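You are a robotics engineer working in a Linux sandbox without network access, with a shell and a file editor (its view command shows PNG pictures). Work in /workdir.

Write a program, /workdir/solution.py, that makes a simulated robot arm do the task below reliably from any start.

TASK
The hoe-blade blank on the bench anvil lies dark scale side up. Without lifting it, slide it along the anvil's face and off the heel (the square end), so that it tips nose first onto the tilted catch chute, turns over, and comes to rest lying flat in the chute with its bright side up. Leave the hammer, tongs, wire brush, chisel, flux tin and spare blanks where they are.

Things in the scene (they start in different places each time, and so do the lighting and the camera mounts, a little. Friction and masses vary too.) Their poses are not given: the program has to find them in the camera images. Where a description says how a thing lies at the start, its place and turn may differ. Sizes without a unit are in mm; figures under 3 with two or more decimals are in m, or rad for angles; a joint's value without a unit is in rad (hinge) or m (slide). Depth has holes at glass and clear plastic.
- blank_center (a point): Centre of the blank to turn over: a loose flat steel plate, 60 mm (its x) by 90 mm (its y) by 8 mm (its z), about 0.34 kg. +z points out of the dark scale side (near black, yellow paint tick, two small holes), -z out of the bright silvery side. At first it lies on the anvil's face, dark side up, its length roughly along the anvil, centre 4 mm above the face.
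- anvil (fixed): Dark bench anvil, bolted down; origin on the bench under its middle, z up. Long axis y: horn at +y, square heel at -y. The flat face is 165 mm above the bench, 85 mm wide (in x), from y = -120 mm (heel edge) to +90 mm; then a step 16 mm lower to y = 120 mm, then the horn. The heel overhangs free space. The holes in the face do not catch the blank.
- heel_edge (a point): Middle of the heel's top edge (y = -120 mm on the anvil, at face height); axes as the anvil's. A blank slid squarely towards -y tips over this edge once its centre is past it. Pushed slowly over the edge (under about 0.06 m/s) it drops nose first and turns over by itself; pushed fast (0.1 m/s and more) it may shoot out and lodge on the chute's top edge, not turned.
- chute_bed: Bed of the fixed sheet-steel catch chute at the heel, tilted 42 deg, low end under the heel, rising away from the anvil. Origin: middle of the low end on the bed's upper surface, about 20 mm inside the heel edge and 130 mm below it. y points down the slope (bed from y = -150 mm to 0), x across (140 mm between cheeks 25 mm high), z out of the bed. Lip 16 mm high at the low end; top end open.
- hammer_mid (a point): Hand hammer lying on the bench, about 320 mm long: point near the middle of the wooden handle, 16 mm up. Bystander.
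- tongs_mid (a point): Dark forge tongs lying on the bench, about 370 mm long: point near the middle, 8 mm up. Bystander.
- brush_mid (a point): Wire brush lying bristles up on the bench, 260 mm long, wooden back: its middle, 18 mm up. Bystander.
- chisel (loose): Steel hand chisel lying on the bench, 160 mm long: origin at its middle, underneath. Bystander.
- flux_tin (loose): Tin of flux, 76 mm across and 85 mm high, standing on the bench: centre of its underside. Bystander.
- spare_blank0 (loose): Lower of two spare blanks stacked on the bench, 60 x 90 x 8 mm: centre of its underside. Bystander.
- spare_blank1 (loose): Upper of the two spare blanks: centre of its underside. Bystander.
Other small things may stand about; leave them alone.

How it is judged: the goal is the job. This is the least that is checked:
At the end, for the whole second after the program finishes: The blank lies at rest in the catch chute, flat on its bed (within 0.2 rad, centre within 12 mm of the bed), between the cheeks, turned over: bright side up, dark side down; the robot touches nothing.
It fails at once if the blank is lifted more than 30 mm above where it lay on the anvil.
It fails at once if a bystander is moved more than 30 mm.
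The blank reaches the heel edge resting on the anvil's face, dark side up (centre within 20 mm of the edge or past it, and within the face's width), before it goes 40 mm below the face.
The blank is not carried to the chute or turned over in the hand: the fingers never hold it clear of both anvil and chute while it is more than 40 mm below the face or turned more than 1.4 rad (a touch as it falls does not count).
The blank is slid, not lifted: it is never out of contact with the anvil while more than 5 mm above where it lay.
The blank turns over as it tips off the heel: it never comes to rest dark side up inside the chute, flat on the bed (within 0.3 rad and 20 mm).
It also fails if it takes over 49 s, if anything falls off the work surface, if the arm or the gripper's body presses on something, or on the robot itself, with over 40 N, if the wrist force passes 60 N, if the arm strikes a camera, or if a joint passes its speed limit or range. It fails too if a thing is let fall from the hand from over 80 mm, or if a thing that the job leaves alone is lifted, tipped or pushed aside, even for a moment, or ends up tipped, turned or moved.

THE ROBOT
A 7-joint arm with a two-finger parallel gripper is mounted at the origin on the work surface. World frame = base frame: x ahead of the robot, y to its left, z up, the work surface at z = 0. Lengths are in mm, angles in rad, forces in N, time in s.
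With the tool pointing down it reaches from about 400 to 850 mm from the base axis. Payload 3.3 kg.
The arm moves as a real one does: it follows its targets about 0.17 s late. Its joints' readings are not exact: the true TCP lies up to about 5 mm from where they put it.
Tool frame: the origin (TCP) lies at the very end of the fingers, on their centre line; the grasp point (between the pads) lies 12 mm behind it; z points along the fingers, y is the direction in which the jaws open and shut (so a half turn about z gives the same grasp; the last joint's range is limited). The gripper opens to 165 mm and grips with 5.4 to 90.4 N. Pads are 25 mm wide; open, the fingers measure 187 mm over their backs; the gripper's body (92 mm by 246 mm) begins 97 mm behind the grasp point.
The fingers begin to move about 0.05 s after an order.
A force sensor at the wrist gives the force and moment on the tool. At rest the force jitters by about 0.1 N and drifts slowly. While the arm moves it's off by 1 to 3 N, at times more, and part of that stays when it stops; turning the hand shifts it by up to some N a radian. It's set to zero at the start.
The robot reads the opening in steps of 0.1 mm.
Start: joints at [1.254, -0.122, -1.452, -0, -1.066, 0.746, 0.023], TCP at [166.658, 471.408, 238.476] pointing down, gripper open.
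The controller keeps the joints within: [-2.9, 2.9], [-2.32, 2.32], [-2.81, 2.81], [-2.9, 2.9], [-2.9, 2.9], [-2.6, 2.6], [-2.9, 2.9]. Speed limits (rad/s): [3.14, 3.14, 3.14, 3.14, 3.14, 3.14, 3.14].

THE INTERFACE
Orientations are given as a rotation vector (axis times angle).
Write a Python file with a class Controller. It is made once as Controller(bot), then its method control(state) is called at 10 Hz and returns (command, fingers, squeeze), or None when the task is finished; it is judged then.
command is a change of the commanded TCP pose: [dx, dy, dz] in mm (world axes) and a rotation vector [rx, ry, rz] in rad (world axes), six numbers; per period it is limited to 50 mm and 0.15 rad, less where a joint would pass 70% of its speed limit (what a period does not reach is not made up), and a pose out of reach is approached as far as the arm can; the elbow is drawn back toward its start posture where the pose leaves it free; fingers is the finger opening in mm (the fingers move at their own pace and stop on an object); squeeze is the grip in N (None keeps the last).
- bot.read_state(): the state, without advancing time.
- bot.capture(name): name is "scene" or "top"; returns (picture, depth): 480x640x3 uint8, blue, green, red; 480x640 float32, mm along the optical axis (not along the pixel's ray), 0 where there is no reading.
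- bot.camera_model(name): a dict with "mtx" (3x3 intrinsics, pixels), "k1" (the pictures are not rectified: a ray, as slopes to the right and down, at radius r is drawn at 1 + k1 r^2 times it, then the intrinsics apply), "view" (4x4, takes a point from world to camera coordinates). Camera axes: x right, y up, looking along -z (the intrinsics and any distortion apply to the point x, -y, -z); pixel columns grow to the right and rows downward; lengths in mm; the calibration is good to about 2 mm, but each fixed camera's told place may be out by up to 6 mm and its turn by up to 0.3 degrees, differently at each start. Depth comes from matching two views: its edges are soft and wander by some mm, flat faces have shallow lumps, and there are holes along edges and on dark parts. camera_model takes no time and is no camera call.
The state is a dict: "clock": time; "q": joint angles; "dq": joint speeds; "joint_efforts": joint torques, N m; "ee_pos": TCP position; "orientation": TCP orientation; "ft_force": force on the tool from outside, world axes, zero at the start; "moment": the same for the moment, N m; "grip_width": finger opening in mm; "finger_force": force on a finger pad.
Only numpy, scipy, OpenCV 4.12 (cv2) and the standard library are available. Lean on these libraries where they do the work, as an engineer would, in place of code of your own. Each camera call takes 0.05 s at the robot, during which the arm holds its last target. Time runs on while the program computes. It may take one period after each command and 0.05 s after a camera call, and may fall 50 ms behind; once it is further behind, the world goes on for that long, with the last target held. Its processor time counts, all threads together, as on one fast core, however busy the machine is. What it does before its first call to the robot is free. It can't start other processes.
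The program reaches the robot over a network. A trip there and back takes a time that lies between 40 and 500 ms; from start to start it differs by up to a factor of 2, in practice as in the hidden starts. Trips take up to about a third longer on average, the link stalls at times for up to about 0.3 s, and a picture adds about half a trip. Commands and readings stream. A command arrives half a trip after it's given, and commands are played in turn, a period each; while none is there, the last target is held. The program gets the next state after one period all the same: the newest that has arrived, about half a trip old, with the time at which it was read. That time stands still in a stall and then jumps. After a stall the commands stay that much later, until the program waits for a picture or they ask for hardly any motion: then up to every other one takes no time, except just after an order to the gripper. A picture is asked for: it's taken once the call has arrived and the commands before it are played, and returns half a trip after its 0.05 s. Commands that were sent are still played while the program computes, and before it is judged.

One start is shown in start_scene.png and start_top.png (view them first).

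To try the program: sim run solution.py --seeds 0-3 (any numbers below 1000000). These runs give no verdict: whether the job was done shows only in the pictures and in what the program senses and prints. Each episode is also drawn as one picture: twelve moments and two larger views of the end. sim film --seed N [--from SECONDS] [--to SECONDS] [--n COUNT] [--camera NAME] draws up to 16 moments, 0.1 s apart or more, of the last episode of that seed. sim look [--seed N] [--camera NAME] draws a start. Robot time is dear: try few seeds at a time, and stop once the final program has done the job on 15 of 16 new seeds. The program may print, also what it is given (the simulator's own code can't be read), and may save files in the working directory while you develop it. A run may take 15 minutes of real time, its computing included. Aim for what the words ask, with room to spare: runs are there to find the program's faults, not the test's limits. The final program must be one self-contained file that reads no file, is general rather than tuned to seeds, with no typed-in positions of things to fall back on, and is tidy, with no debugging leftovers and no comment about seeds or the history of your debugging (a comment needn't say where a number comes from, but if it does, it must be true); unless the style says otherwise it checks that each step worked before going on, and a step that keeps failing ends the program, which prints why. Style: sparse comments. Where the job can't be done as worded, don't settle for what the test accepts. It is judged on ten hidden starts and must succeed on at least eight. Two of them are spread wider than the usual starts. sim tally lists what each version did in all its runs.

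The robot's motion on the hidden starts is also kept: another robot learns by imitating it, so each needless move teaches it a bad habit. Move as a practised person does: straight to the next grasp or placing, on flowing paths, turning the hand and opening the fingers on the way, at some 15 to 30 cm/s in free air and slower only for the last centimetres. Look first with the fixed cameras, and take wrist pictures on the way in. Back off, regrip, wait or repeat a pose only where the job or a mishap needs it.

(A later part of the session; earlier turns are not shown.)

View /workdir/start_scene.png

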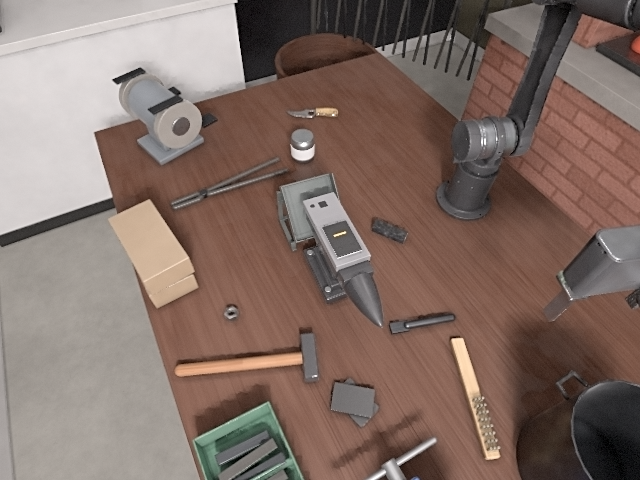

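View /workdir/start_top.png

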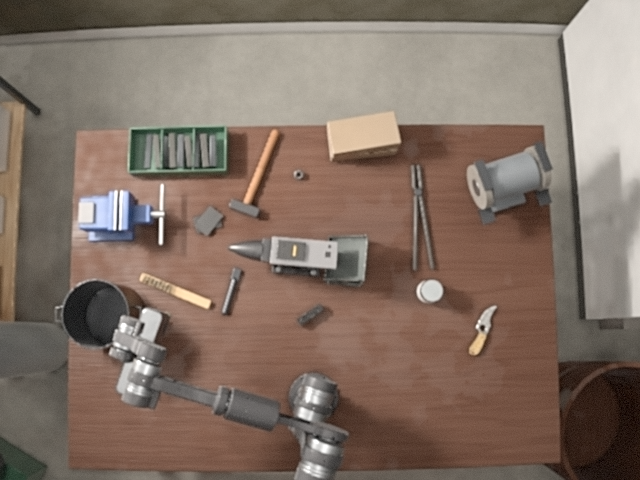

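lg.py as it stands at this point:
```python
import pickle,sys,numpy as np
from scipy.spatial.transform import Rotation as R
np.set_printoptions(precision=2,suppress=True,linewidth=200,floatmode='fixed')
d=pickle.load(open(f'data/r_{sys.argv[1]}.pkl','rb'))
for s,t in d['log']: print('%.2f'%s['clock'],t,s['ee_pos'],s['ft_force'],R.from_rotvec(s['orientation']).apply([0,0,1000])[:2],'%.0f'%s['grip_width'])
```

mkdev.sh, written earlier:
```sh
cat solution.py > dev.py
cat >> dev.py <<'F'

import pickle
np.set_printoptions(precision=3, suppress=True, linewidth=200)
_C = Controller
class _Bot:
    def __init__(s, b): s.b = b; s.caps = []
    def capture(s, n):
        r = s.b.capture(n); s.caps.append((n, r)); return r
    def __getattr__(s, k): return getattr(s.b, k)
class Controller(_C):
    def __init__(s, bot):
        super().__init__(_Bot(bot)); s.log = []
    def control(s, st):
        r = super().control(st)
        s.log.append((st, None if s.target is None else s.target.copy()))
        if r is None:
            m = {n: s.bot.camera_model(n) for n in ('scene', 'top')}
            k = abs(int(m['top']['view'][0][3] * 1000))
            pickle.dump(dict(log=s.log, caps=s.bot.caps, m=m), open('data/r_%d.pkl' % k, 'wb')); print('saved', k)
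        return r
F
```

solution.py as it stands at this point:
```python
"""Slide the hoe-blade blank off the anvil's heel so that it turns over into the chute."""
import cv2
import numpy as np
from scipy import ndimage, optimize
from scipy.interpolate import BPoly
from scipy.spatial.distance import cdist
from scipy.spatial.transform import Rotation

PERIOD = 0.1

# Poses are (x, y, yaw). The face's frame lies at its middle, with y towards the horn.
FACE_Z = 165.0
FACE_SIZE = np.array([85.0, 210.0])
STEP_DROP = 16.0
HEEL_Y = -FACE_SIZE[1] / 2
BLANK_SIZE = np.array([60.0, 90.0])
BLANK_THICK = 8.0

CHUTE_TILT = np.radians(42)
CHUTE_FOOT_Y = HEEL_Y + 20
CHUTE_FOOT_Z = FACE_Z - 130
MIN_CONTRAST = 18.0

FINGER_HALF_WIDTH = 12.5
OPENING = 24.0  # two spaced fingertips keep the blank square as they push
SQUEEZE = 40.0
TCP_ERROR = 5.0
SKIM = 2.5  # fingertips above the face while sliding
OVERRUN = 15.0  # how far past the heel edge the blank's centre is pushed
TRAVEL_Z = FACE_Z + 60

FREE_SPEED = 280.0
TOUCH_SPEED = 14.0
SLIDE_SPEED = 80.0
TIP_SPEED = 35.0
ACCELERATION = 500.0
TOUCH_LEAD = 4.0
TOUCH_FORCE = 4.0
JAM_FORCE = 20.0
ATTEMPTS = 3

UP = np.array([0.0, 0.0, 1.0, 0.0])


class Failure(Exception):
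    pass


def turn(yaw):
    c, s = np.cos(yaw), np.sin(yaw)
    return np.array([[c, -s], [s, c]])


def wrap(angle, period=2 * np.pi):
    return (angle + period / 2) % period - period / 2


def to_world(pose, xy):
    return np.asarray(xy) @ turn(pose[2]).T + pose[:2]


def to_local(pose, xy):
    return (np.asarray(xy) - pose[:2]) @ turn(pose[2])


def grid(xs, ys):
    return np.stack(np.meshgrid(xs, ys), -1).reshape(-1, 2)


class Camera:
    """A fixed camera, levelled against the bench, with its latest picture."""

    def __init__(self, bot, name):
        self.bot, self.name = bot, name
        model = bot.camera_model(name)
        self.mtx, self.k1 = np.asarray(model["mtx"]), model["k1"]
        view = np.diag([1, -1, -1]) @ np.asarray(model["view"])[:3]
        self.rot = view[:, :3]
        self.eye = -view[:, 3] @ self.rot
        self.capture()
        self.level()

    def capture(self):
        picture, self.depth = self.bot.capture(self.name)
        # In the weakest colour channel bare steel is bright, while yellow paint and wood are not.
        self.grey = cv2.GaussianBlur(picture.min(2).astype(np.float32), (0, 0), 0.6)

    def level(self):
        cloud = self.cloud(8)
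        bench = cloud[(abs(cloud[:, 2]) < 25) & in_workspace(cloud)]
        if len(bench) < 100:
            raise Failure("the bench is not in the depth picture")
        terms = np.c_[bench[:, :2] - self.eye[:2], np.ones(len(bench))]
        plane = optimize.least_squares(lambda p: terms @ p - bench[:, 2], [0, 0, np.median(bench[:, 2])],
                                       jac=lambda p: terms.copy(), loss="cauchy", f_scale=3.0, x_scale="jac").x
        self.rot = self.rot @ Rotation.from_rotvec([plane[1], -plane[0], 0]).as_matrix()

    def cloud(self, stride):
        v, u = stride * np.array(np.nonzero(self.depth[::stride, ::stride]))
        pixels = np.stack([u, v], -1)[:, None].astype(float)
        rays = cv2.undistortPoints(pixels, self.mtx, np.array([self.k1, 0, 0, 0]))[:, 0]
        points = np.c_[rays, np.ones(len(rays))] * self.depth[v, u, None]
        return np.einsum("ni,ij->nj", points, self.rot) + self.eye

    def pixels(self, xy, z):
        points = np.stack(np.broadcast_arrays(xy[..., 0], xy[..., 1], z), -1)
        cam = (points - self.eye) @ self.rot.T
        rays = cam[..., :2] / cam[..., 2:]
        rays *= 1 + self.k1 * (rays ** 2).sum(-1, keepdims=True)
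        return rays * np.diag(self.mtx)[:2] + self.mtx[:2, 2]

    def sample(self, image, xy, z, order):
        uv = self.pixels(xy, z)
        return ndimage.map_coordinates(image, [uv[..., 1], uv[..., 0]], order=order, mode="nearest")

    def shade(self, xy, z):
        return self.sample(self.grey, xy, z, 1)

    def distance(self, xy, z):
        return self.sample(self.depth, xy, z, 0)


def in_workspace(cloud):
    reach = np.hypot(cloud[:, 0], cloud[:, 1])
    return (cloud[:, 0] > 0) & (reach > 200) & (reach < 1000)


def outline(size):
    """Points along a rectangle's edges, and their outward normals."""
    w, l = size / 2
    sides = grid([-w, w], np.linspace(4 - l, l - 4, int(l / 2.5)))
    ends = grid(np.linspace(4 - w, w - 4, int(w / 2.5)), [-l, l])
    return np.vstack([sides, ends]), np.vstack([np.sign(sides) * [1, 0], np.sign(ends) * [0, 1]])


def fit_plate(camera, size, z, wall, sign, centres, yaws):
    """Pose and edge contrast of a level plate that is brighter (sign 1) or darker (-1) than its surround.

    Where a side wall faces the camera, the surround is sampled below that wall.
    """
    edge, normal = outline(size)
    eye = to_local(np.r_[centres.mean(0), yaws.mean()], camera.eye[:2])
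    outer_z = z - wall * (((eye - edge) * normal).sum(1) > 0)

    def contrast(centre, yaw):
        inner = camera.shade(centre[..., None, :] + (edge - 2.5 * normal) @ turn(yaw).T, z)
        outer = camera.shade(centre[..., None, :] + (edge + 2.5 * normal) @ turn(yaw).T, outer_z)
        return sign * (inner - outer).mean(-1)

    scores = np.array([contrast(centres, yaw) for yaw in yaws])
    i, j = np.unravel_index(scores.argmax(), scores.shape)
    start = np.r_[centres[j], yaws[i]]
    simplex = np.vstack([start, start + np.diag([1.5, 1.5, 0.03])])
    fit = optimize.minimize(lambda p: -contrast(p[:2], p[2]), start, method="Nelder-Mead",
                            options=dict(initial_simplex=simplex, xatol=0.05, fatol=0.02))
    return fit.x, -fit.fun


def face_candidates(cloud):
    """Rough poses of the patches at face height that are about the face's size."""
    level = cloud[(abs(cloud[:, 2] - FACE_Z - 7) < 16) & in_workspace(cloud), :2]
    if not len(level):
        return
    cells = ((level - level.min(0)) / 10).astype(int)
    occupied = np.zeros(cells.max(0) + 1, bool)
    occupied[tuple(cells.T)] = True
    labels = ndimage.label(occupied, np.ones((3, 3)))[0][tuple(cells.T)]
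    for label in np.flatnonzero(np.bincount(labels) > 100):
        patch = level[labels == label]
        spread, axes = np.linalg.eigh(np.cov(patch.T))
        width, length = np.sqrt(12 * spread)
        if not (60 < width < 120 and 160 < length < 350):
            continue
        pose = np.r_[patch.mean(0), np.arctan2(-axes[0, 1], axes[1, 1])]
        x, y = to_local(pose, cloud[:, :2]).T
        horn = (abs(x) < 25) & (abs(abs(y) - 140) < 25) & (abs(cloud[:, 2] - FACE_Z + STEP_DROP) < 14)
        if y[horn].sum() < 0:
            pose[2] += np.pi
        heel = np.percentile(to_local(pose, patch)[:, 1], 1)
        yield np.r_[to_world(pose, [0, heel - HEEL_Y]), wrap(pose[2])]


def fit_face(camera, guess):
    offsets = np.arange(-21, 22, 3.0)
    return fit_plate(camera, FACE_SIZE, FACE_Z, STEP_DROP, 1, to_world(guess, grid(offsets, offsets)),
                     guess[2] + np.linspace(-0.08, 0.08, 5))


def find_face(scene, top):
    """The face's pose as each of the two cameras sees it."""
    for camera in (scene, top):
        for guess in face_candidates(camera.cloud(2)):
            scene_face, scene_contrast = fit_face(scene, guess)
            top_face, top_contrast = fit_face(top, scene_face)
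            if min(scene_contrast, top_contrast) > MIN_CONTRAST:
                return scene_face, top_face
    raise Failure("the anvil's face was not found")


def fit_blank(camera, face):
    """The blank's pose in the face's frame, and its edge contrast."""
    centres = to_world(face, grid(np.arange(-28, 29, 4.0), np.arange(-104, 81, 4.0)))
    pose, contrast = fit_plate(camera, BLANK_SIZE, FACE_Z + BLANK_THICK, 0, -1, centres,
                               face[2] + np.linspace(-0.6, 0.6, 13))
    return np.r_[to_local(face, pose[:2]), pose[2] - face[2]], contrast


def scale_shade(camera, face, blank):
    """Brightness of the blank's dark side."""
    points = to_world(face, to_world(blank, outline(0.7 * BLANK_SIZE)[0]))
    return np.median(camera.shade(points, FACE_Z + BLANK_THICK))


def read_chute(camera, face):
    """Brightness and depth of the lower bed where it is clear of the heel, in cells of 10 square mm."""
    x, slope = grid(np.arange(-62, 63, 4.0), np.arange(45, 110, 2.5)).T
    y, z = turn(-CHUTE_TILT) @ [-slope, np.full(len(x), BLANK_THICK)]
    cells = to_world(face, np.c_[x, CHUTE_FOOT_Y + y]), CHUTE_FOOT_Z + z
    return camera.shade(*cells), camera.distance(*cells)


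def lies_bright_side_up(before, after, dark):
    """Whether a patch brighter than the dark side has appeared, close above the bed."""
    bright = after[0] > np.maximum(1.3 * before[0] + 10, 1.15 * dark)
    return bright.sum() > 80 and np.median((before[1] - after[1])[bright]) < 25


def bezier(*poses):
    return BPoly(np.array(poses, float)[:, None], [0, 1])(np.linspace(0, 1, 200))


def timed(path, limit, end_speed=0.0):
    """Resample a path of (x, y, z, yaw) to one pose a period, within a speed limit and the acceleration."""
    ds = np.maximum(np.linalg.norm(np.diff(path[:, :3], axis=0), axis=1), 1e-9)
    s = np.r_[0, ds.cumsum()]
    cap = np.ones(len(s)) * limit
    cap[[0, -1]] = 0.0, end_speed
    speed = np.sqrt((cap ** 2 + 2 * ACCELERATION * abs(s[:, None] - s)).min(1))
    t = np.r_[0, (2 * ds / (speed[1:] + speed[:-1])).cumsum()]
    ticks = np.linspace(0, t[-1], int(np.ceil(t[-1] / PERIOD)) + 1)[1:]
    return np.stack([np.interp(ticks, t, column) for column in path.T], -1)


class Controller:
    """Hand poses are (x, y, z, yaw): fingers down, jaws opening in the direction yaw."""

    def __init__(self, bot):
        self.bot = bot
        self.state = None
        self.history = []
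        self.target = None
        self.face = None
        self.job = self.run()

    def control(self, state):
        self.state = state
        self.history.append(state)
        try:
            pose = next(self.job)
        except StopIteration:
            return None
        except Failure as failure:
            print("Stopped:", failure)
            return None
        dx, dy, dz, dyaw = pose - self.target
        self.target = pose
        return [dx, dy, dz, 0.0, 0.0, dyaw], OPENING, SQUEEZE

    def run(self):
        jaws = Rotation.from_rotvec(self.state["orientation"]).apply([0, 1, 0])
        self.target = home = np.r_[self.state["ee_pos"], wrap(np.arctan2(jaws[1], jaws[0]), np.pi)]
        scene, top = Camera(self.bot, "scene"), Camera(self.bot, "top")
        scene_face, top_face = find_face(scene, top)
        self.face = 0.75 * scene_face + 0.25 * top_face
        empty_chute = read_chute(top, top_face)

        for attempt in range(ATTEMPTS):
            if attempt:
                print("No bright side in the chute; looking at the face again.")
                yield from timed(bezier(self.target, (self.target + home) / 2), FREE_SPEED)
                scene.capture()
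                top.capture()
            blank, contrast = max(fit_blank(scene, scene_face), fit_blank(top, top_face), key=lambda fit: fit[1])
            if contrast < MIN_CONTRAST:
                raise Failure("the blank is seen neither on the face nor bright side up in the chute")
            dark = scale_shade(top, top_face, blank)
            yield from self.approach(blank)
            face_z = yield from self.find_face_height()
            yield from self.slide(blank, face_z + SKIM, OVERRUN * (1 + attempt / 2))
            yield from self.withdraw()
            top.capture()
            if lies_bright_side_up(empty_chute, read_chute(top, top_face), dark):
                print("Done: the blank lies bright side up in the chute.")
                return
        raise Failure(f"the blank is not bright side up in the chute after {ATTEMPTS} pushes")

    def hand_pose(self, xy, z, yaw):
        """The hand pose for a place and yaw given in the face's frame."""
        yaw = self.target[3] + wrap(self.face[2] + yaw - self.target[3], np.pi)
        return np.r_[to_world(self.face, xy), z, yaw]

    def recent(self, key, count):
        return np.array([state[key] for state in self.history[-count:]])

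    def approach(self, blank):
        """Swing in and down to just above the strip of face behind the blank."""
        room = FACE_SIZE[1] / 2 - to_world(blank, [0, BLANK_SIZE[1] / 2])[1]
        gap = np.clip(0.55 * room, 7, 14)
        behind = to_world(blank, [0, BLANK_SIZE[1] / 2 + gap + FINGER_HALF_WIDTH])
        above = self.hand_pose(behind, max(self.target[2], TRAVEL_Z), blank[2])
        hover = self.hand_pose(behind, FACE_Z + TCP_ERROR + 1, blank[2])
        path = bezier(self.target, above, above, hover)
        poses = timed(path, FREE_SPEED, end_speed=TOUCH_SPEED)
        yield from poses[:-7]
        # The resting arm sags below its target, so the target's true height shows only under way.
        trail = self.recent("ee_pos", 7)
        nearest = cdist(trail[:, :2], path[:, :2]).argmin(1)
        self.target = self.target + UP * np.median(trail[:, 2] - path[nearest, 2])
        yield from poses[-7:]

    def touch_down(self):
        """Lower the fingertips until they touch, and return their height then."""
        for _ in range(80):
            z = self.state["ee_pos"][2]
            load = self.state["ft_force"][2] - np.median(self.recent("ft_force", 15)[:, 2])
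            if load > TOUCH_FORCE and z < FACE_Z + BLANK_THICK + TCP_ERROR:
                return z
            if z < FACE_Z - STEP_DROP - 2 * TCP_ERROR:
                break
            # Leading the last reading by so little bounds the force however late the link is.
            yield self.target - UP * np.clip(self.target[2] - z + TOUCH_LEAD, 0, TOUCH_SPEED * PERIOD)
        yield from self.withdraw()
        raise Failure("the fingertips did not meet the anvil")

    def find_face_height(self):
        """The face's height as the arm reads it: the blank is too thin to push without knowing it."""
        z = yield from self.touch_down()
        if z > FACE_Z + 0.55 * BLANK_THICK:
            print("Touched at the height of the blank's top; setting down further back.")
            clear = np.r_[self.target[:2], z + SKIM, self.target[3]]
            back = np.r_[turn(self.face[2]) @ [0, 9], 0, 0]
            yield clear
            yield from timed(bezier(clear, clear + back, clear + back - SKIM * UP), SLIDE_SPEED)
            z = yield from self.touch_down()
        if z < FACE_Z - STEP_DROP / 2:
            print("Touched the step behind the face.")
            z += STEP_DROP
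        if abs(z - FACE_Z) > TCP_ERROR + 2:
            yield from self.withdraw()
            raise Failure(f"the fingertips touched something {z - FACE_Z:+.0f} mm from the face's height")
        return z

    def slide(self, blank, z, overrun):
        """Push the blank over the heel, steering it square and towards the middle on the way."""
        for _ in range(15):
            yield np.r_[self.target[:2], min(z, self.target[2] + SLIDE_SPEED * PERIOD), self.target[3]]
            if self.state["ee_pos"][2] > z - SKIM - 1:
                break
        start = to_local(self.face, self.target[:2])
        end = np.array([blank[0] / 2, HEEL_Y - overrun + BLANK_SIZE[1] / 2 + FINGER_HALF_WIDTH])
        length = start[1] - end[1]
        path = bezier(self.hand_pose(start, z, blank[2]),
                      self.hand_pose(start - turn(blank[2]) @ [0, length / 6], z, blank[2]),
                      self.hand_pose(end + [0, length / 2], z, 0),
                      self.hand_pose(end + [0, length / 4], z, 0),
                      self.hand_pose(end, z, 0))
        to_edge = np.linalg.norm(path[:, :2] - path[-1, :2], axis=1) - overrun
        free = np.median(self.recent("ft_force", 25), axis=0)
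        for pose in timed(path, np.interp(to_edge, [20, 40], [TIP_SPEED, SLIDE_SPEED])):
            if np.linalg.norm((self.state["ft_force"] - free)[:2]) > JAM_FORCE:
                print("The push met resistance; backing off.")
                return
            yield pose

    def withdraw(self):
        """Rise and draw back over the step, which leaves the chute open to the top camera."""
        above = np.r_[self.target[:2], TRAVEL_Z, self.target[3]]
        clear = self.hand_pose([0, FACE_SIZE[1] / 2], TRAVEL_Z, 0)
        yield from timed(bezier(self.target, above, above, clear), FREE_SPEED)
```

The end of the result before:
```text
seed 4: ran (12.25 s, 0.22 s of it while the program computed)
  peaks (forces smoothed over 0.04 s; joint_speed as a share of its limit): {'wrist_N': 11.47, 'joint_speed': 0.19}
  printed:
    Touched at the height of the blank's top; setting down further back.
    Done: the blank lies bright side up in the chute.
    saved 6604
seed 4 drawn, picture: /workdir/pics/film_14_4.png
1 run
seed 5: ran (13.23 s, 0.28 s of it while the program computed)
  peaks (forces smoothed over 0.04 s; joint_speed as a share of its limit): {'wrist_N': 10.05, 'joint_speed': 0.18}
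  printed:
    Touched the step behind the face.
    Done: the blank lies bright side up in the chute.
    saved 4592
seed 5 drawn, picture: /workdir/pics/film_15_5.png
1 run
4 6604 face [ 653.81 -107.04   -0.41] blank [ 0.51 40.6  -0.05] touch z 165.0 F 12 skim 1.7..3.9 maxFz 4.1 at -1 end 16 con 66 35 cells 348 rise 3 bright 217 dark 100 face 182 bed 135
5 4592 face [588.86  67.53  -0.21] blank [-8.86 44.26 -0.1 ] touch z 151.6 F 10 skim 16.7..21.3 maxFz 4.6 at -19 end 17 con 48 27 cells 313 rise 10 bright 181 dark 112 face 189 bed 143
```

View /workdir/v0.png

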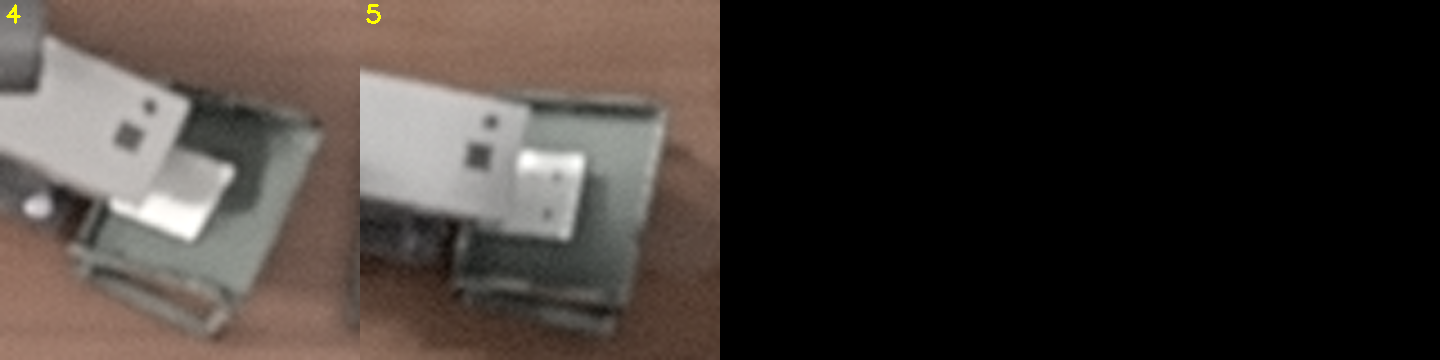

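```bash
cd /workdir; python3 lg.py 4592 | cut -c1-100 | sed -n '10,200p'; echo; python3 lg.py 6604 | cut -c1-100| sed -n '34,100p'
```

```text
1.59 [331.43 366.95 235.72  -0.33] [239.90 425.98 238.65] [ 0.08  1.69 -0.25] [-0.25 -0.49] 24
1.69 [354.55 352.40 235.60  -0.33] [262.26 412.02 238.64] [-0.14  0.26 -0.15] [-0.27 -0.47] 24
1.79 [377.67 337.85 235.44  -0.33] [284.66 396.92 238.51] [-1.39 -3.14  0.30] [-0.38 -0.67] 24
1.90 [400.80 323.30 235.21  -0.33] [308.42 379.77 237.48] [ 0.48 -0.07 -0.57] [-2.62 -3.56] 24
2.00 [423.92 308.75 234.89  -0.33] [330.84 364.74 237.35] [ 0.55 -0.22  1.55] [-3.94 -4.73] 24
2.10 [447.04 294.20 234.44  -0.32] [353.92 350.50 237.28] [ 2.11 -0.83  1.55] [-3.72 -4.01] 24
2.19 [470.16 279.65 233.82  -0.32] [375.30 337.61 237.16] [0.08 0.22 0.05] [-2.97 -2.94] 24
2.30 [493.27 265.10 232.95  -0.32] [400.70 322.39 236.95] [ 0.14 -0.75 -0.22] [-1.78 -1.65] 24
2.39 [516.37 250.57 231.68  -0.32] [421.75 309.11 236.70] [-1.95 -1.29  0.27] [-1.94 -1.62] 24
2.49 [539.44 236.05 229.78  -0.32] [444.76 294.64 236.27] [-0.20 -1.43 -0.03] [-2.06 -1.56] 24
2.60 [562.41 221.59 226.74  -0.32] [469.72 278.97 235.62] [0.99 0.24 1.37] [-2.13 -1.46] 24
2.69 [584.63 207.61 221.30  -0.32] [490.84 265.72 234.82] [0.93 0.11 1.29] [-2.18 -1.35] 24
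2.79 [601.87 196.76 211.43  -0.32] [513.90 251.25 233.52] [1.50 0.22 0.50] [-2.17 -1.25] 24
2.90 [609.81 191.76 196.39  -0.32] [538.89 235.66 230.68] [ 1.38 -0.62 -0.20] [-1.94 -1.01] 24
3.00 [611.25 190.86 183.26  -0.32] [561.57 221.35 226.34] [ 0.79 -2.18  1.46] [-1.80 -0.87] 24
3.09 [611.38 190.77 174.75  -0.32] [581.11 207.99 220.22] [0.11 0.17 0.96] [-1.09 -0.54] 24
3.19 [611.38 190.77 171.00  -0.32] [596.38 196.76 209.85] [ 1.66 -2.13  2.34] [-1.88 -2.34] 24
3.30 [611.38 190.77 171.00  -0.32] [606.71 192.16 197.64] [ 0.82 -0.59  2.77] [ 1.00 -1.28] 24
3.39 [611.38 190.77 171.00  -0.32] [609.98 191.33 187.52] [ 0.69 -0.22 -0.30] [ 1.21 -0.50] 24
3.49 [611.38 190.77 171.00  -0.32] [610.68 191.44 178.94] [-1.20 -0.57 -0.92] [-0.18 -0.29] 24
3.60 [611.38 190.77 170.36  -0.32] [610.99 191.65 174.36] [-0.41  0.31 -0.62] [-0.37 -0.16] 24
3.68 [611.38 190.77 169.16  -0.32] [611.29 191.76 173.16] [ 0.24  0.21 -0.27] [0.20 0.04] 24
3.79 [611.38 190.77 168.60  -0.32] [611.48 191.81 172.60] [ 0.15 -0.36 -0.15] [0.60 0.16] 24
3.89 [611.38 190.77 168.14  -0.32] [611.52 191.83 172.14] [ 0.13  0.07 -0.20] [0.67 0.18] 24
3.99 [611.38 190.77 167.31  -0.32] [611.49 191.82 171.31] [ 0.08 -0.05  0.26] [0.50 0.13] 24
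4.10 [611.38 190.77 166.28  -0.32] [611.42 191.70 170.28] [-0.17 -0.11  0.06] [0.16 0.03] 24
4.19 [611.38 190.77 165.61  -0.32] [611.43 191.61 169.61] [ 0.02 -0.09  0.19] [ 0.05 -0.01] 24
4.30 [611.38 190.77 164.89  -0.32] [611.47 191.54 168.89] [-0.28 -0.15  0.32] [ 0.08 -0.01] 24
4.38 [611.38 190.77 164.22  -0.32] [611.48 191.50 168.22] [ 0.36 -0.23  0.32] [ 0.08 -0.01] 24
4.49 [611.38 190.77 163.26  -0.32] [611.46 191.46 167.26] [-0.11  0.22  0.25] [-0.03 -0.04] 24
4.59 [611.38 190.77 162.51  -0.32] [611.47 191.46 166.51] [ 0.31 -0.19  0.10] [-0.02 -0.03] 24
4.69 [611.38 190.77 161.79  -0.32] [611.47 191.46 165.79] [ 0.24  0.12 -0.00] [-0.00 -0.04] 24
4.80 [611.38 190.77 160.96  -0.32] [611.49 191.46 164.96] [-0.09 -0.05 -0.40] [ 0.04 -0.02] 24
4.89 [611.38 190.77 160.21  -0.32] [611.48 191.45 164.21] [-0.21  0.34 -0.41] [ 0.02 -0.03] 24
5.00 [611.38 190.77 159.36  -0.32] [611.46 191.45 163.36] [-0.27  0.13 -0.27] [-0.02 -0.04] 24
5.09 [611.38 190.77 158.66  -0.32] [611.49 191.46 162.66] [0.05 0.46 0.03] [ 0.04 -0.02] 24
5.19 [611.38 190.77 157.87  -0.32] [611.47 191.48 161.87] [ 0.36 -0.02  0.08] [-0.01  0.02] 24
5.30 [611.38 190.77 157.00  -0.32] [611.46 191.50 161.00] [ 0.32 -0.26 -0.27] [-0.02  0.07] 24
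5.40 [611.38 190.77 156.22  -0.32] [611.45 191.50 160.22] [ 0.26  0.09 -0.33] [-0.05  0.05] 24
5.50 [611.38 190.77 155.47  -0.32] [611.46 191.50 159.47] [ 0.12 -0.02 -0.15] [-0.03  0.07] 24
5.60 [611.38 190.77 154.67  -0.32] [611.46 191.50 158.67] [ 0.57 -0.12 -0.39] [-0.02  0.08] 24
5.68 [611.38 190.77 153.98  -0.32] [611.46 191.50 157.98] [ 0.16 -0.40 -0.16] [-0.04  0.06] 24
5.79 [611.38 190.77 153.13  -0.32] [611.45 191.50 157.13] [ 0.28 -0.25  0.22] [-0.03  0.06] 24
5.89 [611.38 190.77 152.34  -0.32] [611.46 191.50 156.34] [-0.05 -0.19  0.21] [-0.04  0.06] 24
6.00 [611.38 190.77 151.54  -0.32] [611.46 191.50 155.54] [ 0.21 -0.27 -0.01] [-0.03  0.07] 24
6.09 [611.38 190.77 150.84  -0.32] [611.47 191.50 154.84] [ 0.23  0.03 -0.06] [-0.01  0.08] 24
6.20 [611.38 190.77 149.97  -0.32] [611.46 191.50 153.97] [-0.13 -0.26 -0.06] [-0.02  0.07] 24
6.30 [611.38 190.77 149.17  -0.32] [611.46 191.50 153.17] [-0.28 -0.03 -0.25] [-0.03  0.07] 24
6.38 [611.38 190.77 148.51  -0.32] [611.44 191.50 152.51] [ 0.04  0.10 -0.17] [-0.07  0.06] 24
6.49 [611.38 190.77 148.09  -0.32] [611.49 191.49 152.09] [ 0.19 -0.07  2.77] [0.03 0.08] 24
6.60 [611.38 190.77 156.09  -0.32] [611.47 191.48 151.88] [0.19 0.16 6.04] [-0.05  0.05] 24
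6.70 [611.38 190.77 164.09  -0.32] [611.50 191.49 151.73] [-0.17  0.12  9.08] [-0.01  0.06] 24
6.79 [611.38 190.77 170.38  -0.32] [611.55 191.52 151.64] [-0.43 -0.27 10.14] [0.19 0.12] 24
6.90 [611.38 190.77 170.38  -0.32] [611.55 191.53 151.91] [0.29 0.04 2.80] [-0.08  0.05] 24
6.99 [611.38 190.77 170.38  -0.32] [611.41 191.49 154.47] [ 0.53  0.67 -1.02] [-0.77 -0.16] 24
7.10 [611.38 190.77 170.38  -0.32] [610.80 191.28 161.18] [-0.84 -0.40  0.16] [-3.40 -1.06] 24
7.18 [611.38 190.77 170.38  -0.32] [611.18 191.41 165.43] [-0.89  0.29  0.60] [-2.77 -0.85] 24
7.29 [610.64 188.46 170.38  -0.31] [611.65 191.57 168.31] [ 0.09 -0.36  0.20] [-1.22 -0.33] 24
7.40 [608.67 181.82 170.38  -0.31] [611.45 191.49 169.59] [ 0.19 -0.74  0.05] [-1.19 -0.32] 24
7.49 [606.59 174.21 170.38  -0.31] [611.42 191.49 170.22] [ 0.48  0.07 -0.14] [-0.85 -0.20] 24
7.59 [604.61 166.58 170.38  -0.30] [611.30 191.35 171.09] [ 0.35 -0.29 -0.61] [0.02 0.09] 24
7.70 [602.72 158.93 170.38  -0.29] [610.40 190.32 172.96] [-0.21  1.88  0.25] [1.97 1.30] 24
7.79 [600.88 151.27 170.38  -0.28] [609.02 184.44 172.92] [0.31 0.45 0.76] [1.89 1.14] 24
7.90 [599.08 143.60 170.38  -0.28] [606.81 175.99 172.30] [ 1.48  0.47 -0.17] [0.93 0.79] 24
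8.00 [597.32 135.91 170.38  -0.27] [605.19 168.50 171.96] [ 1.18  3.33 -0.45] [1.43 1.40] 24
8.09 [595.59 128.23 170.38  -0.26] [603.57 161.45 171.93] [0.99 2.13 1.00] [1.73 1.46] 24
8.19 [593.88 120.53 170.38  -0.25] [601.83 153.68 171.90] [1.26 3.08 0.73] [1.92 1.51] 24
8.29 [592.19 112.83 170.38  -0.25] [599.97 145.89 171.87] [1.35 3.82 1.84] [1.77 1.46] 24
8.40 [590.50 105.13 170.38  -0.24] [597.97 137.50 171.83] [0.64 3.70 1.04] [1.54 1.41] 24
8.48 [588.83  97.43 170.38  -0.23] [596.48 131.07 171.79] [0.87 4.01 2.94] [1.43 1.39] 24
8.60 [587.17  89.73 170.38  -0.23] [594.42 122.08 171.76] [1.02 5.72 3.89] [1.28 1.34] 24
8.70 [585.52  82.02 170.38  -0.22] [592.69 114.38 171.72] [2.43 3.54 3.06] [1.17 1.33] 24
8.79 [583.87  74.37 170.38  -0.22] [591.11 107.32 171.69] [2.45 4.90 4.31] [1.08 1.32] 24
8.90 [582.47  67.83 170.38  -0.22] [589.21  98.92 171.58] [1.54 4.86 4.43] [0.78 1.24] 24
8.99 [581.35  62.58 170.38  -0.22] [587.56  91.73 171.43] [0.37 4.09 4.20] [0.40 1.02] 24
9.10 [580.45  58.38 170.38  -0.22] [585.69  83.17 171.33] [-0.68  4.42  4.23] [0.10 0.59] 24
9.19 [579.70  54.91 170.38  -0.21] [584.22  76.32 171.29] [0.58 4.47 4.40] [-0.01  0.33] 24
9.29 [578.98  51.54 170.38  -0.21] [582.84  69.78 171.29] [0.55 4.17 4.19] [-0.00  0.18] 24
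9.39 [578.26  48.17 170.38  -0.21] [581.63  64.29 171.22] [1.04 4.53 3.11] [-0.14 -0.01] 24
9.49 [577.54  44.80 170.38  -0.21] [580.66  59.86 171.16] [0.96 4.26 3.98] [-0.22 -0.09] 24
9.59 [576.81  41.43 170.38  -0.21] [579.86  56.12 171.16] [0.45 4.16 4.57] [-0.18 -0.07] 24
9.69 [576.09  38.06 170.38  -0.21] [579.12  52.66 171.17] [1.37 4.55 4.48] [-0.14 -0.06] 24
9.80 [575.36  34.69 170.38  -0.21] [578.33  48.97 171.17] [1.23 3.84 3.84] [-0.12 -0.05] 24
9.89 [574.64  31.31 170.38  -0.21] [577.65  45.86 171.16] [0.76 5.09 4.28] [-0.14 -0.06] 24
9.99 [573.92  27.94 170.38  -0.21] [576.93  42.47 171.17] [1.19 4.47 3.82] [-0.13 -0.07] 24
10.10 [573.19  24.57 170.38  -0.21] [576.14  38.79 171.17] [0.86 4.81 4.32] [-0.14 -0.07] 24
10.20 [572.73  22.44 170.38  -0.21] [575.40  35.42 171.16] [1.14 4.86 3.65] [-0.18 -0.06] 24
10.30 [572.73  22.44 172.85  -0.21] [574.68  32.04 171.17] [0.77 4.64 3.05] [-0.16 -0.05] 24
10.39 [572.74  22.48 180.23  -0.21] [574.03  28.93 171.17] [0.85 4.21 3.62] [-0.14 -0.07] 24
10.48 [572.89  23.10 192.52  -0.21] [573.41  26.15 171.18] [1.07 4.40 3.57] [-0.20 -0.08] 24
10.59 [574.17  28.36 208.66  -0.21] [572.66  23.44 171.34] [0.62 2.04 0.88] [-1.11 -1.10] 24
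10.69 [578.64  46.75 219.35  -0.21] [571.52  22.26 172.49] [ 0.78  1.53 -1.28] [-3.83 -1.73] 24
10.80 [584.88  72.47 223.12  -0.21] [569.78  21.38 180.36] [ 0.95  0.33 -1.59] [-8.71 -2.81] 24
10.90 [591.43  99.44 224.41  -0.21] [570.36  21.11 193.45] [-1.75 -0.21 -0.65] [-8.67 -2.91] 24
11.00 [597.75 125.45 224.85  -0.21] [574.82  28.90 209.10] [ 0.32 -2.10  2.48] [-0.68 -4.10] 24
11.10 [602.98 146.99 224.97  -0.21] [578.87  46.93 219.22] [-0.14 -0.26  0.47] [ 0.05 -2.62] 24
11.19 [607.04 163.73 224.99  -0.21] [583.81  67.76 223.99] [ 0.10 -0.05  0.44] [-0.45 -2.64] 24
11.29 [609.95 175.69 225.00  -0.21] [590.06  93.01 226.42] [-1.28  2.27 -1.52] [-0.58 -2.41] 24
11.39 [611.68 182.85 225.00  -0.21] [596.65 118.52 227.32] [-0.17  0.67 -0.38] [ 1.40 -1.85] 24
11.50 [612.27 185.27 225.00  -0.21] [602.49 143.63 227.65] [-0.19  1.91 -0.27] [ 3.19 -0.42] 24
11.59 [612.27 185.27 225.00  -0.21] [606.12 159.20 227.38] [1.38 1.81 0.33] [ 2.40 -0.55] 24

3.81 [694.39 -21.81 171.00  -0.46] [689.93 -20.93 191.97] [ 0.62 -1.02  0.12] [-0.88 -1.46] 24
3.92 [694.39 -21.81 171.00  -0.46] [693.25 -21.71 182.37] [-0.66  0.12 -1.38] [ 0.88 -0.88] 24
3.97 [694.39 -21.81 171.00  -0.46] [693.64 -21.52 178.80] [-0.09 -0.67 -1.44] [ 0.40 -0.50] 24
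3.97 [694.39 -21.81 171.00  -0.46] [693.64 -21.52 178.80] [-0.09 -0.67 -1.44] [ 0.40 -0.50] 24
4.22 [694.39 -21.81 169.60  -0.46] [694.44 -21.34 173.07] [0.03 0.07 1.07] [ 0.49 -0.18] 24
4.32 [694.39 -21.81 169.02  -0.46] [694.44 -21.34 173.02] [0.11 0.06 2.48] [ 0.38 -0.18] 24
4.42 [694.39 -21.81 175.47  -0.46] [694.43 -21.34 172.97] [0.15 0.13 4.96] [ 0.34 -0.19] 24
4.51 [695.28 -19.79 175.43  -0.46] [694.44 -21.34 172.91] [-0.32  0.22  9.30] [ 0.37 -0.21] 24
4.61 [697.47 -14.83 174.54  -0.46] [694.44 -21.33 172.87] [-0.85  0.15 11.16] [ 0.38 -0.22] 24
4.72 [698.02 -13.58 172.97  -0.46] [694.44 -21.32 173.03] [ 0.14 -0.04  2.23] [ 0.12 -0.17] 24
4.82 [698.02 -13.58 171.57  -0.46] [694.38 -20.46 173.09] [ 0.17 -0.61  0.71] [-1.77 -0.18] 24
4.92 [698.02 -13.58 170.17  -0.46] [694.78 -17.32 173.25] [-0.04  0.72  0.29] [-4.11  0.06] 24
5.01 [698.02 -13.58 168.92  -0.46] [696.23 -14.23 172.92] [-0.20  0.10  0.26] [-2.73  0.11] 24
5.12 [698.02 -13.58 168.24  -0.46] [697.53 -11.06 172.24] [ 0.16  0.37 -0.74] [-0.89  0.22] 24
5.21 [698.02 -13.58 168.00  -0.46] [698.36 -10.84 172.00] [ 0.14  0.07 -0.39] [0.71 0.59] 24
5.31 [698.02 -13.58 167.98  -0.46] [699.09 -11.25 171.98] [0.02 0.25 0.28] [2.38 0.61] 24
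5.41 [698.02 -13.58 167.27  -0.46] [699.37 -11.51 171.27] [ 0.00  0.28 -0.28] [3.10 0.61] 24
5.52 [698.02 -13.58 166.13  -0.46] [698.85 -11.85 170.13] [ 0.18  0.35 -0.45] [1.86 0.59] 24
5.61 [698.02 -13.58 165.46  -0.46] [698.58 -12.12 169.46] [ 0.29  0.25 -0.02] [1.17 0.60] 24
5.71 [698.02 -13.58 164.70  -0.46] [698.40 -12.38 168.70] [0.16 0.15 0.42] [0.69 0.60] 24
5.81 [698.02 -13.58 163.74  -0.46] [698.27 -12.59 167.74] [0.17 0.21 0.30] [0.38 0.46] 24
5.92 [698.02 -13.58 162.74  -0.46] [698.16 -12.76 166.74] [-0.14 -0.07 -0.18] [0.07 0.26] 24
6.01 [698.02 -13.58 162.00  -0.46] [698.14 -12.83 166.00] [ 0.02 -0.16 -0.05] [0.05 0.16] 24
6.12 [698.02 -13.58 161.08  -0.46] [698.14 -12.86 165.08] [-0.13  0.10  1.92] [0.05 0.10] 24
6.21 [698.02 -13.58 167.54  -0.46] [698.13 -12.87 165.04] [0.18 0.37 5.88] [-0.05 -0.02] 24
6.32 [696.94 -15.75 167.54  -0.46] [698.12 -12.88 164.99] [-0.52  0.19  9.70] [-0.12 -0.24] 24
6.41 [693.87 -21.94 167.54  -0.46] [698.13 -12.88 164.97] [-0.84  0.17 11.58] [-0.09 -0.38] 24
6.52 [690.40 -29.01 167.54  -0.46] [698.13 -12.88 165.04] [0.12 0.31 5.74] [-0.25 -0.36] 24
6.61 [686.95 -36.08 167.54  -0.46] [698.14 -12.98 165.07] [0.08 3.92 3.49] [-0.05  0.31] 24
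6.71 [683.52 -43.16 167.54  -0.45] [696.91 -16.34 165.28] [ 1.17  1.89 -1.56] [-0.01  0.39] 24
6.82 [680.11 -50.25 167.54  -0.45] [693.07 -23.08 165.82] [ 0.69  2.51 -2.22] [-1.77  0.42] 24
6.92 [676.71 -57.35 167.54  -0.45] [689.60 -30.23 166.70] [ 1.19  2.48 -0.64] [-1.39  0.42] 24
7.02 [673.32 -64.45 167.54  -0.44] [686.14 -37.52 167.45] [ 1.94  1.66 -1.17] [-0.70  0.42] 24
7.12 [669.96 -71.57 167.54  -0.44] [682.65 -44.73 167.93] [ 1.02  1.41 -2.16] [-0.28  0.40] 24
7.21 [666.60 -78.69 167.54  -0.44] [679.50 -51.25 168.17] [ 0.72  0.93 -1.22] [-0.01  0.39] 24
7.31 [663.26 -85.81 167.54  -0.43] [676.08 -58.34 168.29] [ 2.28  1.74 -0.51] [0.09 0.37] 24
7.42 [659.94 -92.95 167.54  -0.43] [672.39 -65.98 168.31] [ 0.89  2.23 -1.58] [0.09 0.38] 24
7.51 [ 656.63 -100.09  167.54   -0.43] [669.28 -72.54 168.31] [ 0.58  1.08 -0.57] [0.03 0.23] 24
7.62 [ 653.34 -107.23  167.54   -0.42] [665.66 -80.26 168.31] [ 0.47  1.82 -0.35] [0.03 0.14] 24
7.72 [ 650.07 -114.39  167.54   -0.42] [662.34 -87.38 168.31] [ 1.03  1.54 -0.48] [0.03 0.10] 24
7.82 [ 646.80 -121.55  167.54   -0.42] [659.03 -94.51 168.31] [ 1.05  1.13 -1.64] [0.04 0.07] 24
7.91 [ 643.58 -128.66  167.54   -0.42] [ 656.01 -101.06  168.31] [ 1.09  3.01 -1.04] [0.06 0.06] 24
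8.01 [ 640.85 -134.72  167.54   -0.42] [ 652.72 -108.21  168.31] [ 0.65  2.50 -1.02] [0.05 0.05] 24
8.12 [ 638.67 -139.59  167.54   -0.42] [ 649.18 -115.97  168.32] [ 0.80  1.41 -1.79] [0.06 0.04] 24
8.22 [ 636.92 -143.49  167.54   -0.42] [ 645.97 -123.04  168.32] [ 0.74  1.17 -0.85] [0.05 0.04] 24
8.32 [ 635.48 -146.72  167.54   -0.42] [ 643.04 -129.57  168.36] [ 1.26  2.36 -0.71] [0.12 0.02] 24
8.42 [ 634.07 -149.87  167.54   -0.42] [ 640.59 -135.12  168.44] [-0.62  1.84 -0.69] [0.33 0.00] 24
8.52 [ 632.67 -153.01  167.54   -0.42] [ 638.60 -139.66  168.51] [-0.53  1.88 -0.49] [ 0.53 -0.04] 2
8.62 [ 631.28 -156.16  167.54   -0.42] [ 636.95 -143.39  168.56] [ 0.98  1.88 -0.05] [ 0.67 -0.03] 2
8.71 [ 629.88 -159.31  167.54   -0.42] [ 635.61 -146.42  168.57] [1.24 2.91 0.51] [ 0.76 -0.03] 24
8.82 [ 628.49 -162.45  167.54   -0.42] [ 634.08 -149.87  168.61] [1.25 3.14 0.91] [ 0.83 -0.03] 24
8.92 [ 627.09 -165.60  167.54   -0.42] [ 632.71 -153.01  168.65] [1.50 3.56 1.16] [ 0.94 -0.04] 24
9.01 [ 625.70 -168.75  167.54   -0.42] [ 631.47 -155.90  168.71] [1.56 3.11 1.75] [ 1.06 -0.05] 24
9.12 [ 624.31 -171.90  167.54   -0.42] [ 630.01 -159.31  168.79] [1.77 2.99 3.42] [ 1.23 -0.07] 24
9.21 [ 622.92 -175.05  167.54   -0.42] [ 628.80 -162.18  168.90] [1.84 4.38 4.06] [ 1.45 -0.08] 24
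9.31 [ 622.04 -177.04  167.54   -0.42] [ 627.29 -165.48  168.84] [1.57 3.38 3.43] [ 1.22 -0.15] 24
9.41 [ 622.04 -177.04  170.04   -0.42] [ 624.15 -170.08  167.72] [ 0.21  0.86 -0.24] [-2.83 -1.06] 2
9.52 [ 622.05 -177.00  177.51   -0.42] [ 621.60 -174.94  167.29] [ 0.62 -0.29 -0.12] [-4.74 -0.61] 2
9.61 [ 622.28 -176.50  189.96   -0.42] [ 621.03 -177.63  167.62] [ 0.29 -0.25 -0.18] [-3.45 -1.14] 2
9.71 [ 624.16 -172.21  206.60   -0.42] [ 621.33 -178.23  168.19] [ 0.75 -0.41 -0.57] [-1.39 -1.65] 2
9.82 [ 631.53 -155.45  218.65   -0.42] [ 620.20 -177.47  172.26] [ 0.00 -0.44 -1.28] [-4.49  0.08] 2
9.92 [ 642.26 -131.06  222.92   -0.42] [ 620.36 -177.00  182.30] [-0.57 -1.55 -0.32] [-4.80  0.36] 2
10.02 [ 653.50 -105.50  224.35   -0.42] [ 622.65 -173.98  196.76] [-0.85 -2.73 -0.40] [-2.24 -0.40] 
10.12 [664.39 -80.76 224.83  -0.42] [ 627.75 -163.53  212.26] [-2.02 -1.07  0.44] [ 1.24 -1.31] 24
10.21 [673.42 -60.23 224.96  -0.42] [ 635.61 -146.65  220.72] [0.93 1.50 1.55] [ 3.04 -1.33] 24
10.31 [680.44 -44.26 224.99  -0.42] [ 644.67 -123.34  224.84] [-0.05 -0.64 -0.54] [ 0.48 -0.15] 24
10.42 [685.46 -32.84 225.00  -0.42] [656.20 -96.85 226.78] [-0.81  1.16 -1.22] [0.37 0.24] 24
```

```bash
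cd /workdir; python3 - <<'E'
s=open('solution.py').read()
def rep(a,b):
    global s
    assert s.count(a)==1,a
    s=s.replace(a,b)
rep("STEP_DROP = 16.0\n","STEP_DROP = 16.0\nHORN_DROP = 12.0\n")
rep("TIP_SPEED = 35.0","TIP_SPEED = 30.0")
rep("SKIM = 2.5","SKIM = 2.2")
rep('''            print("Touched the step behind the face.")
            z += STEP_DROP
''','''            print("Touched the step or the horn's root; rising to the face.")
            z = np.clip(FACE_Z, z + HORN_DROP, z + STEP_DROP)
''')
rep('self.recent("ee_pos", 7)','self.recent("ee_pos", len(poses) - 7)')
rep("np.median(trail[:, 2] - path[nearest, 2])","np.percentile(trail[:, 2] - path[nearest, 2], 80)")
a=s.index("            clear = np.r_[self.target[:2], z + SKIM"); b=s.index("            z = yield from self.touch_down()\n        if z < FACE")
s=s[:a]+'''            yield from self.rise_clear_of(z)
            back = np.r_[turn(self.face[2]) @ [0, 9], 0, 0]
            yield from timed(bezier(self.target, self.target + back), SLIDE_SPEED)
'''+s[b:]
a=s.index("    def slide("); b=s.index("        start = to_local(self.face")
s=s[:a]+'''    def rise_clear_of(self, z):
        for _ in range(20):
            yield self.target + UP * min(z + SKIM - self.target[2], SLIDE_SPEED * PERIOD)
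            if self.state["ee_pos"][2] > z - 1:
                return
        raise Failure("the hand did not rise")

    def slide(self, blank, z, overrun):
        """Push the blank over the heel, steering it square and towards the middle on the way."""
'''+s[b:]
rep("            yield from self.slide(","            yield from self.rise_clear_of(face_z)\n            yield from self.slide(")
open('solution.py','w').write(s)
E
sh mkdev.sh
sed "s|OVERRUN \* (1 + attempt / 2)|(OVERRUN * 1.5 if attempt else -12)|" dev.py > dev_short.py
sim run dev_short.py --seeds 2 | tee o3.txt; python3 rep.py o3.txt; cp pics/$(ls -t pics | head -1) v1.png
```

View /workdir/v1.png

```text
seed 2: ran (18.0 s, 0.38 s of it while the program computed)
  peaks (forces smoothed over 0.04 s; joint_speed as a share of its limit): {'wrist_N': 16.93, 'joint_speed': 0.21}
  printed:
    No bright side in the chute; looking at the face again.
    Done: the blank lies bright side up in the chute.
    saved 13307
seed 2 drawn, picture: /workdir/pics/film_16_2.png
1 run
2 13307 face [475.69 -32.56  -0.41] blank [-4.03 22.31 -0.14] touch z 165.1 F 17 skim 0.1..65.3 maxFz 15.0 at -27 end 25 con 54 34 cells 317 rise 9 bright 166 dark 94 face 176 bed 130
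```

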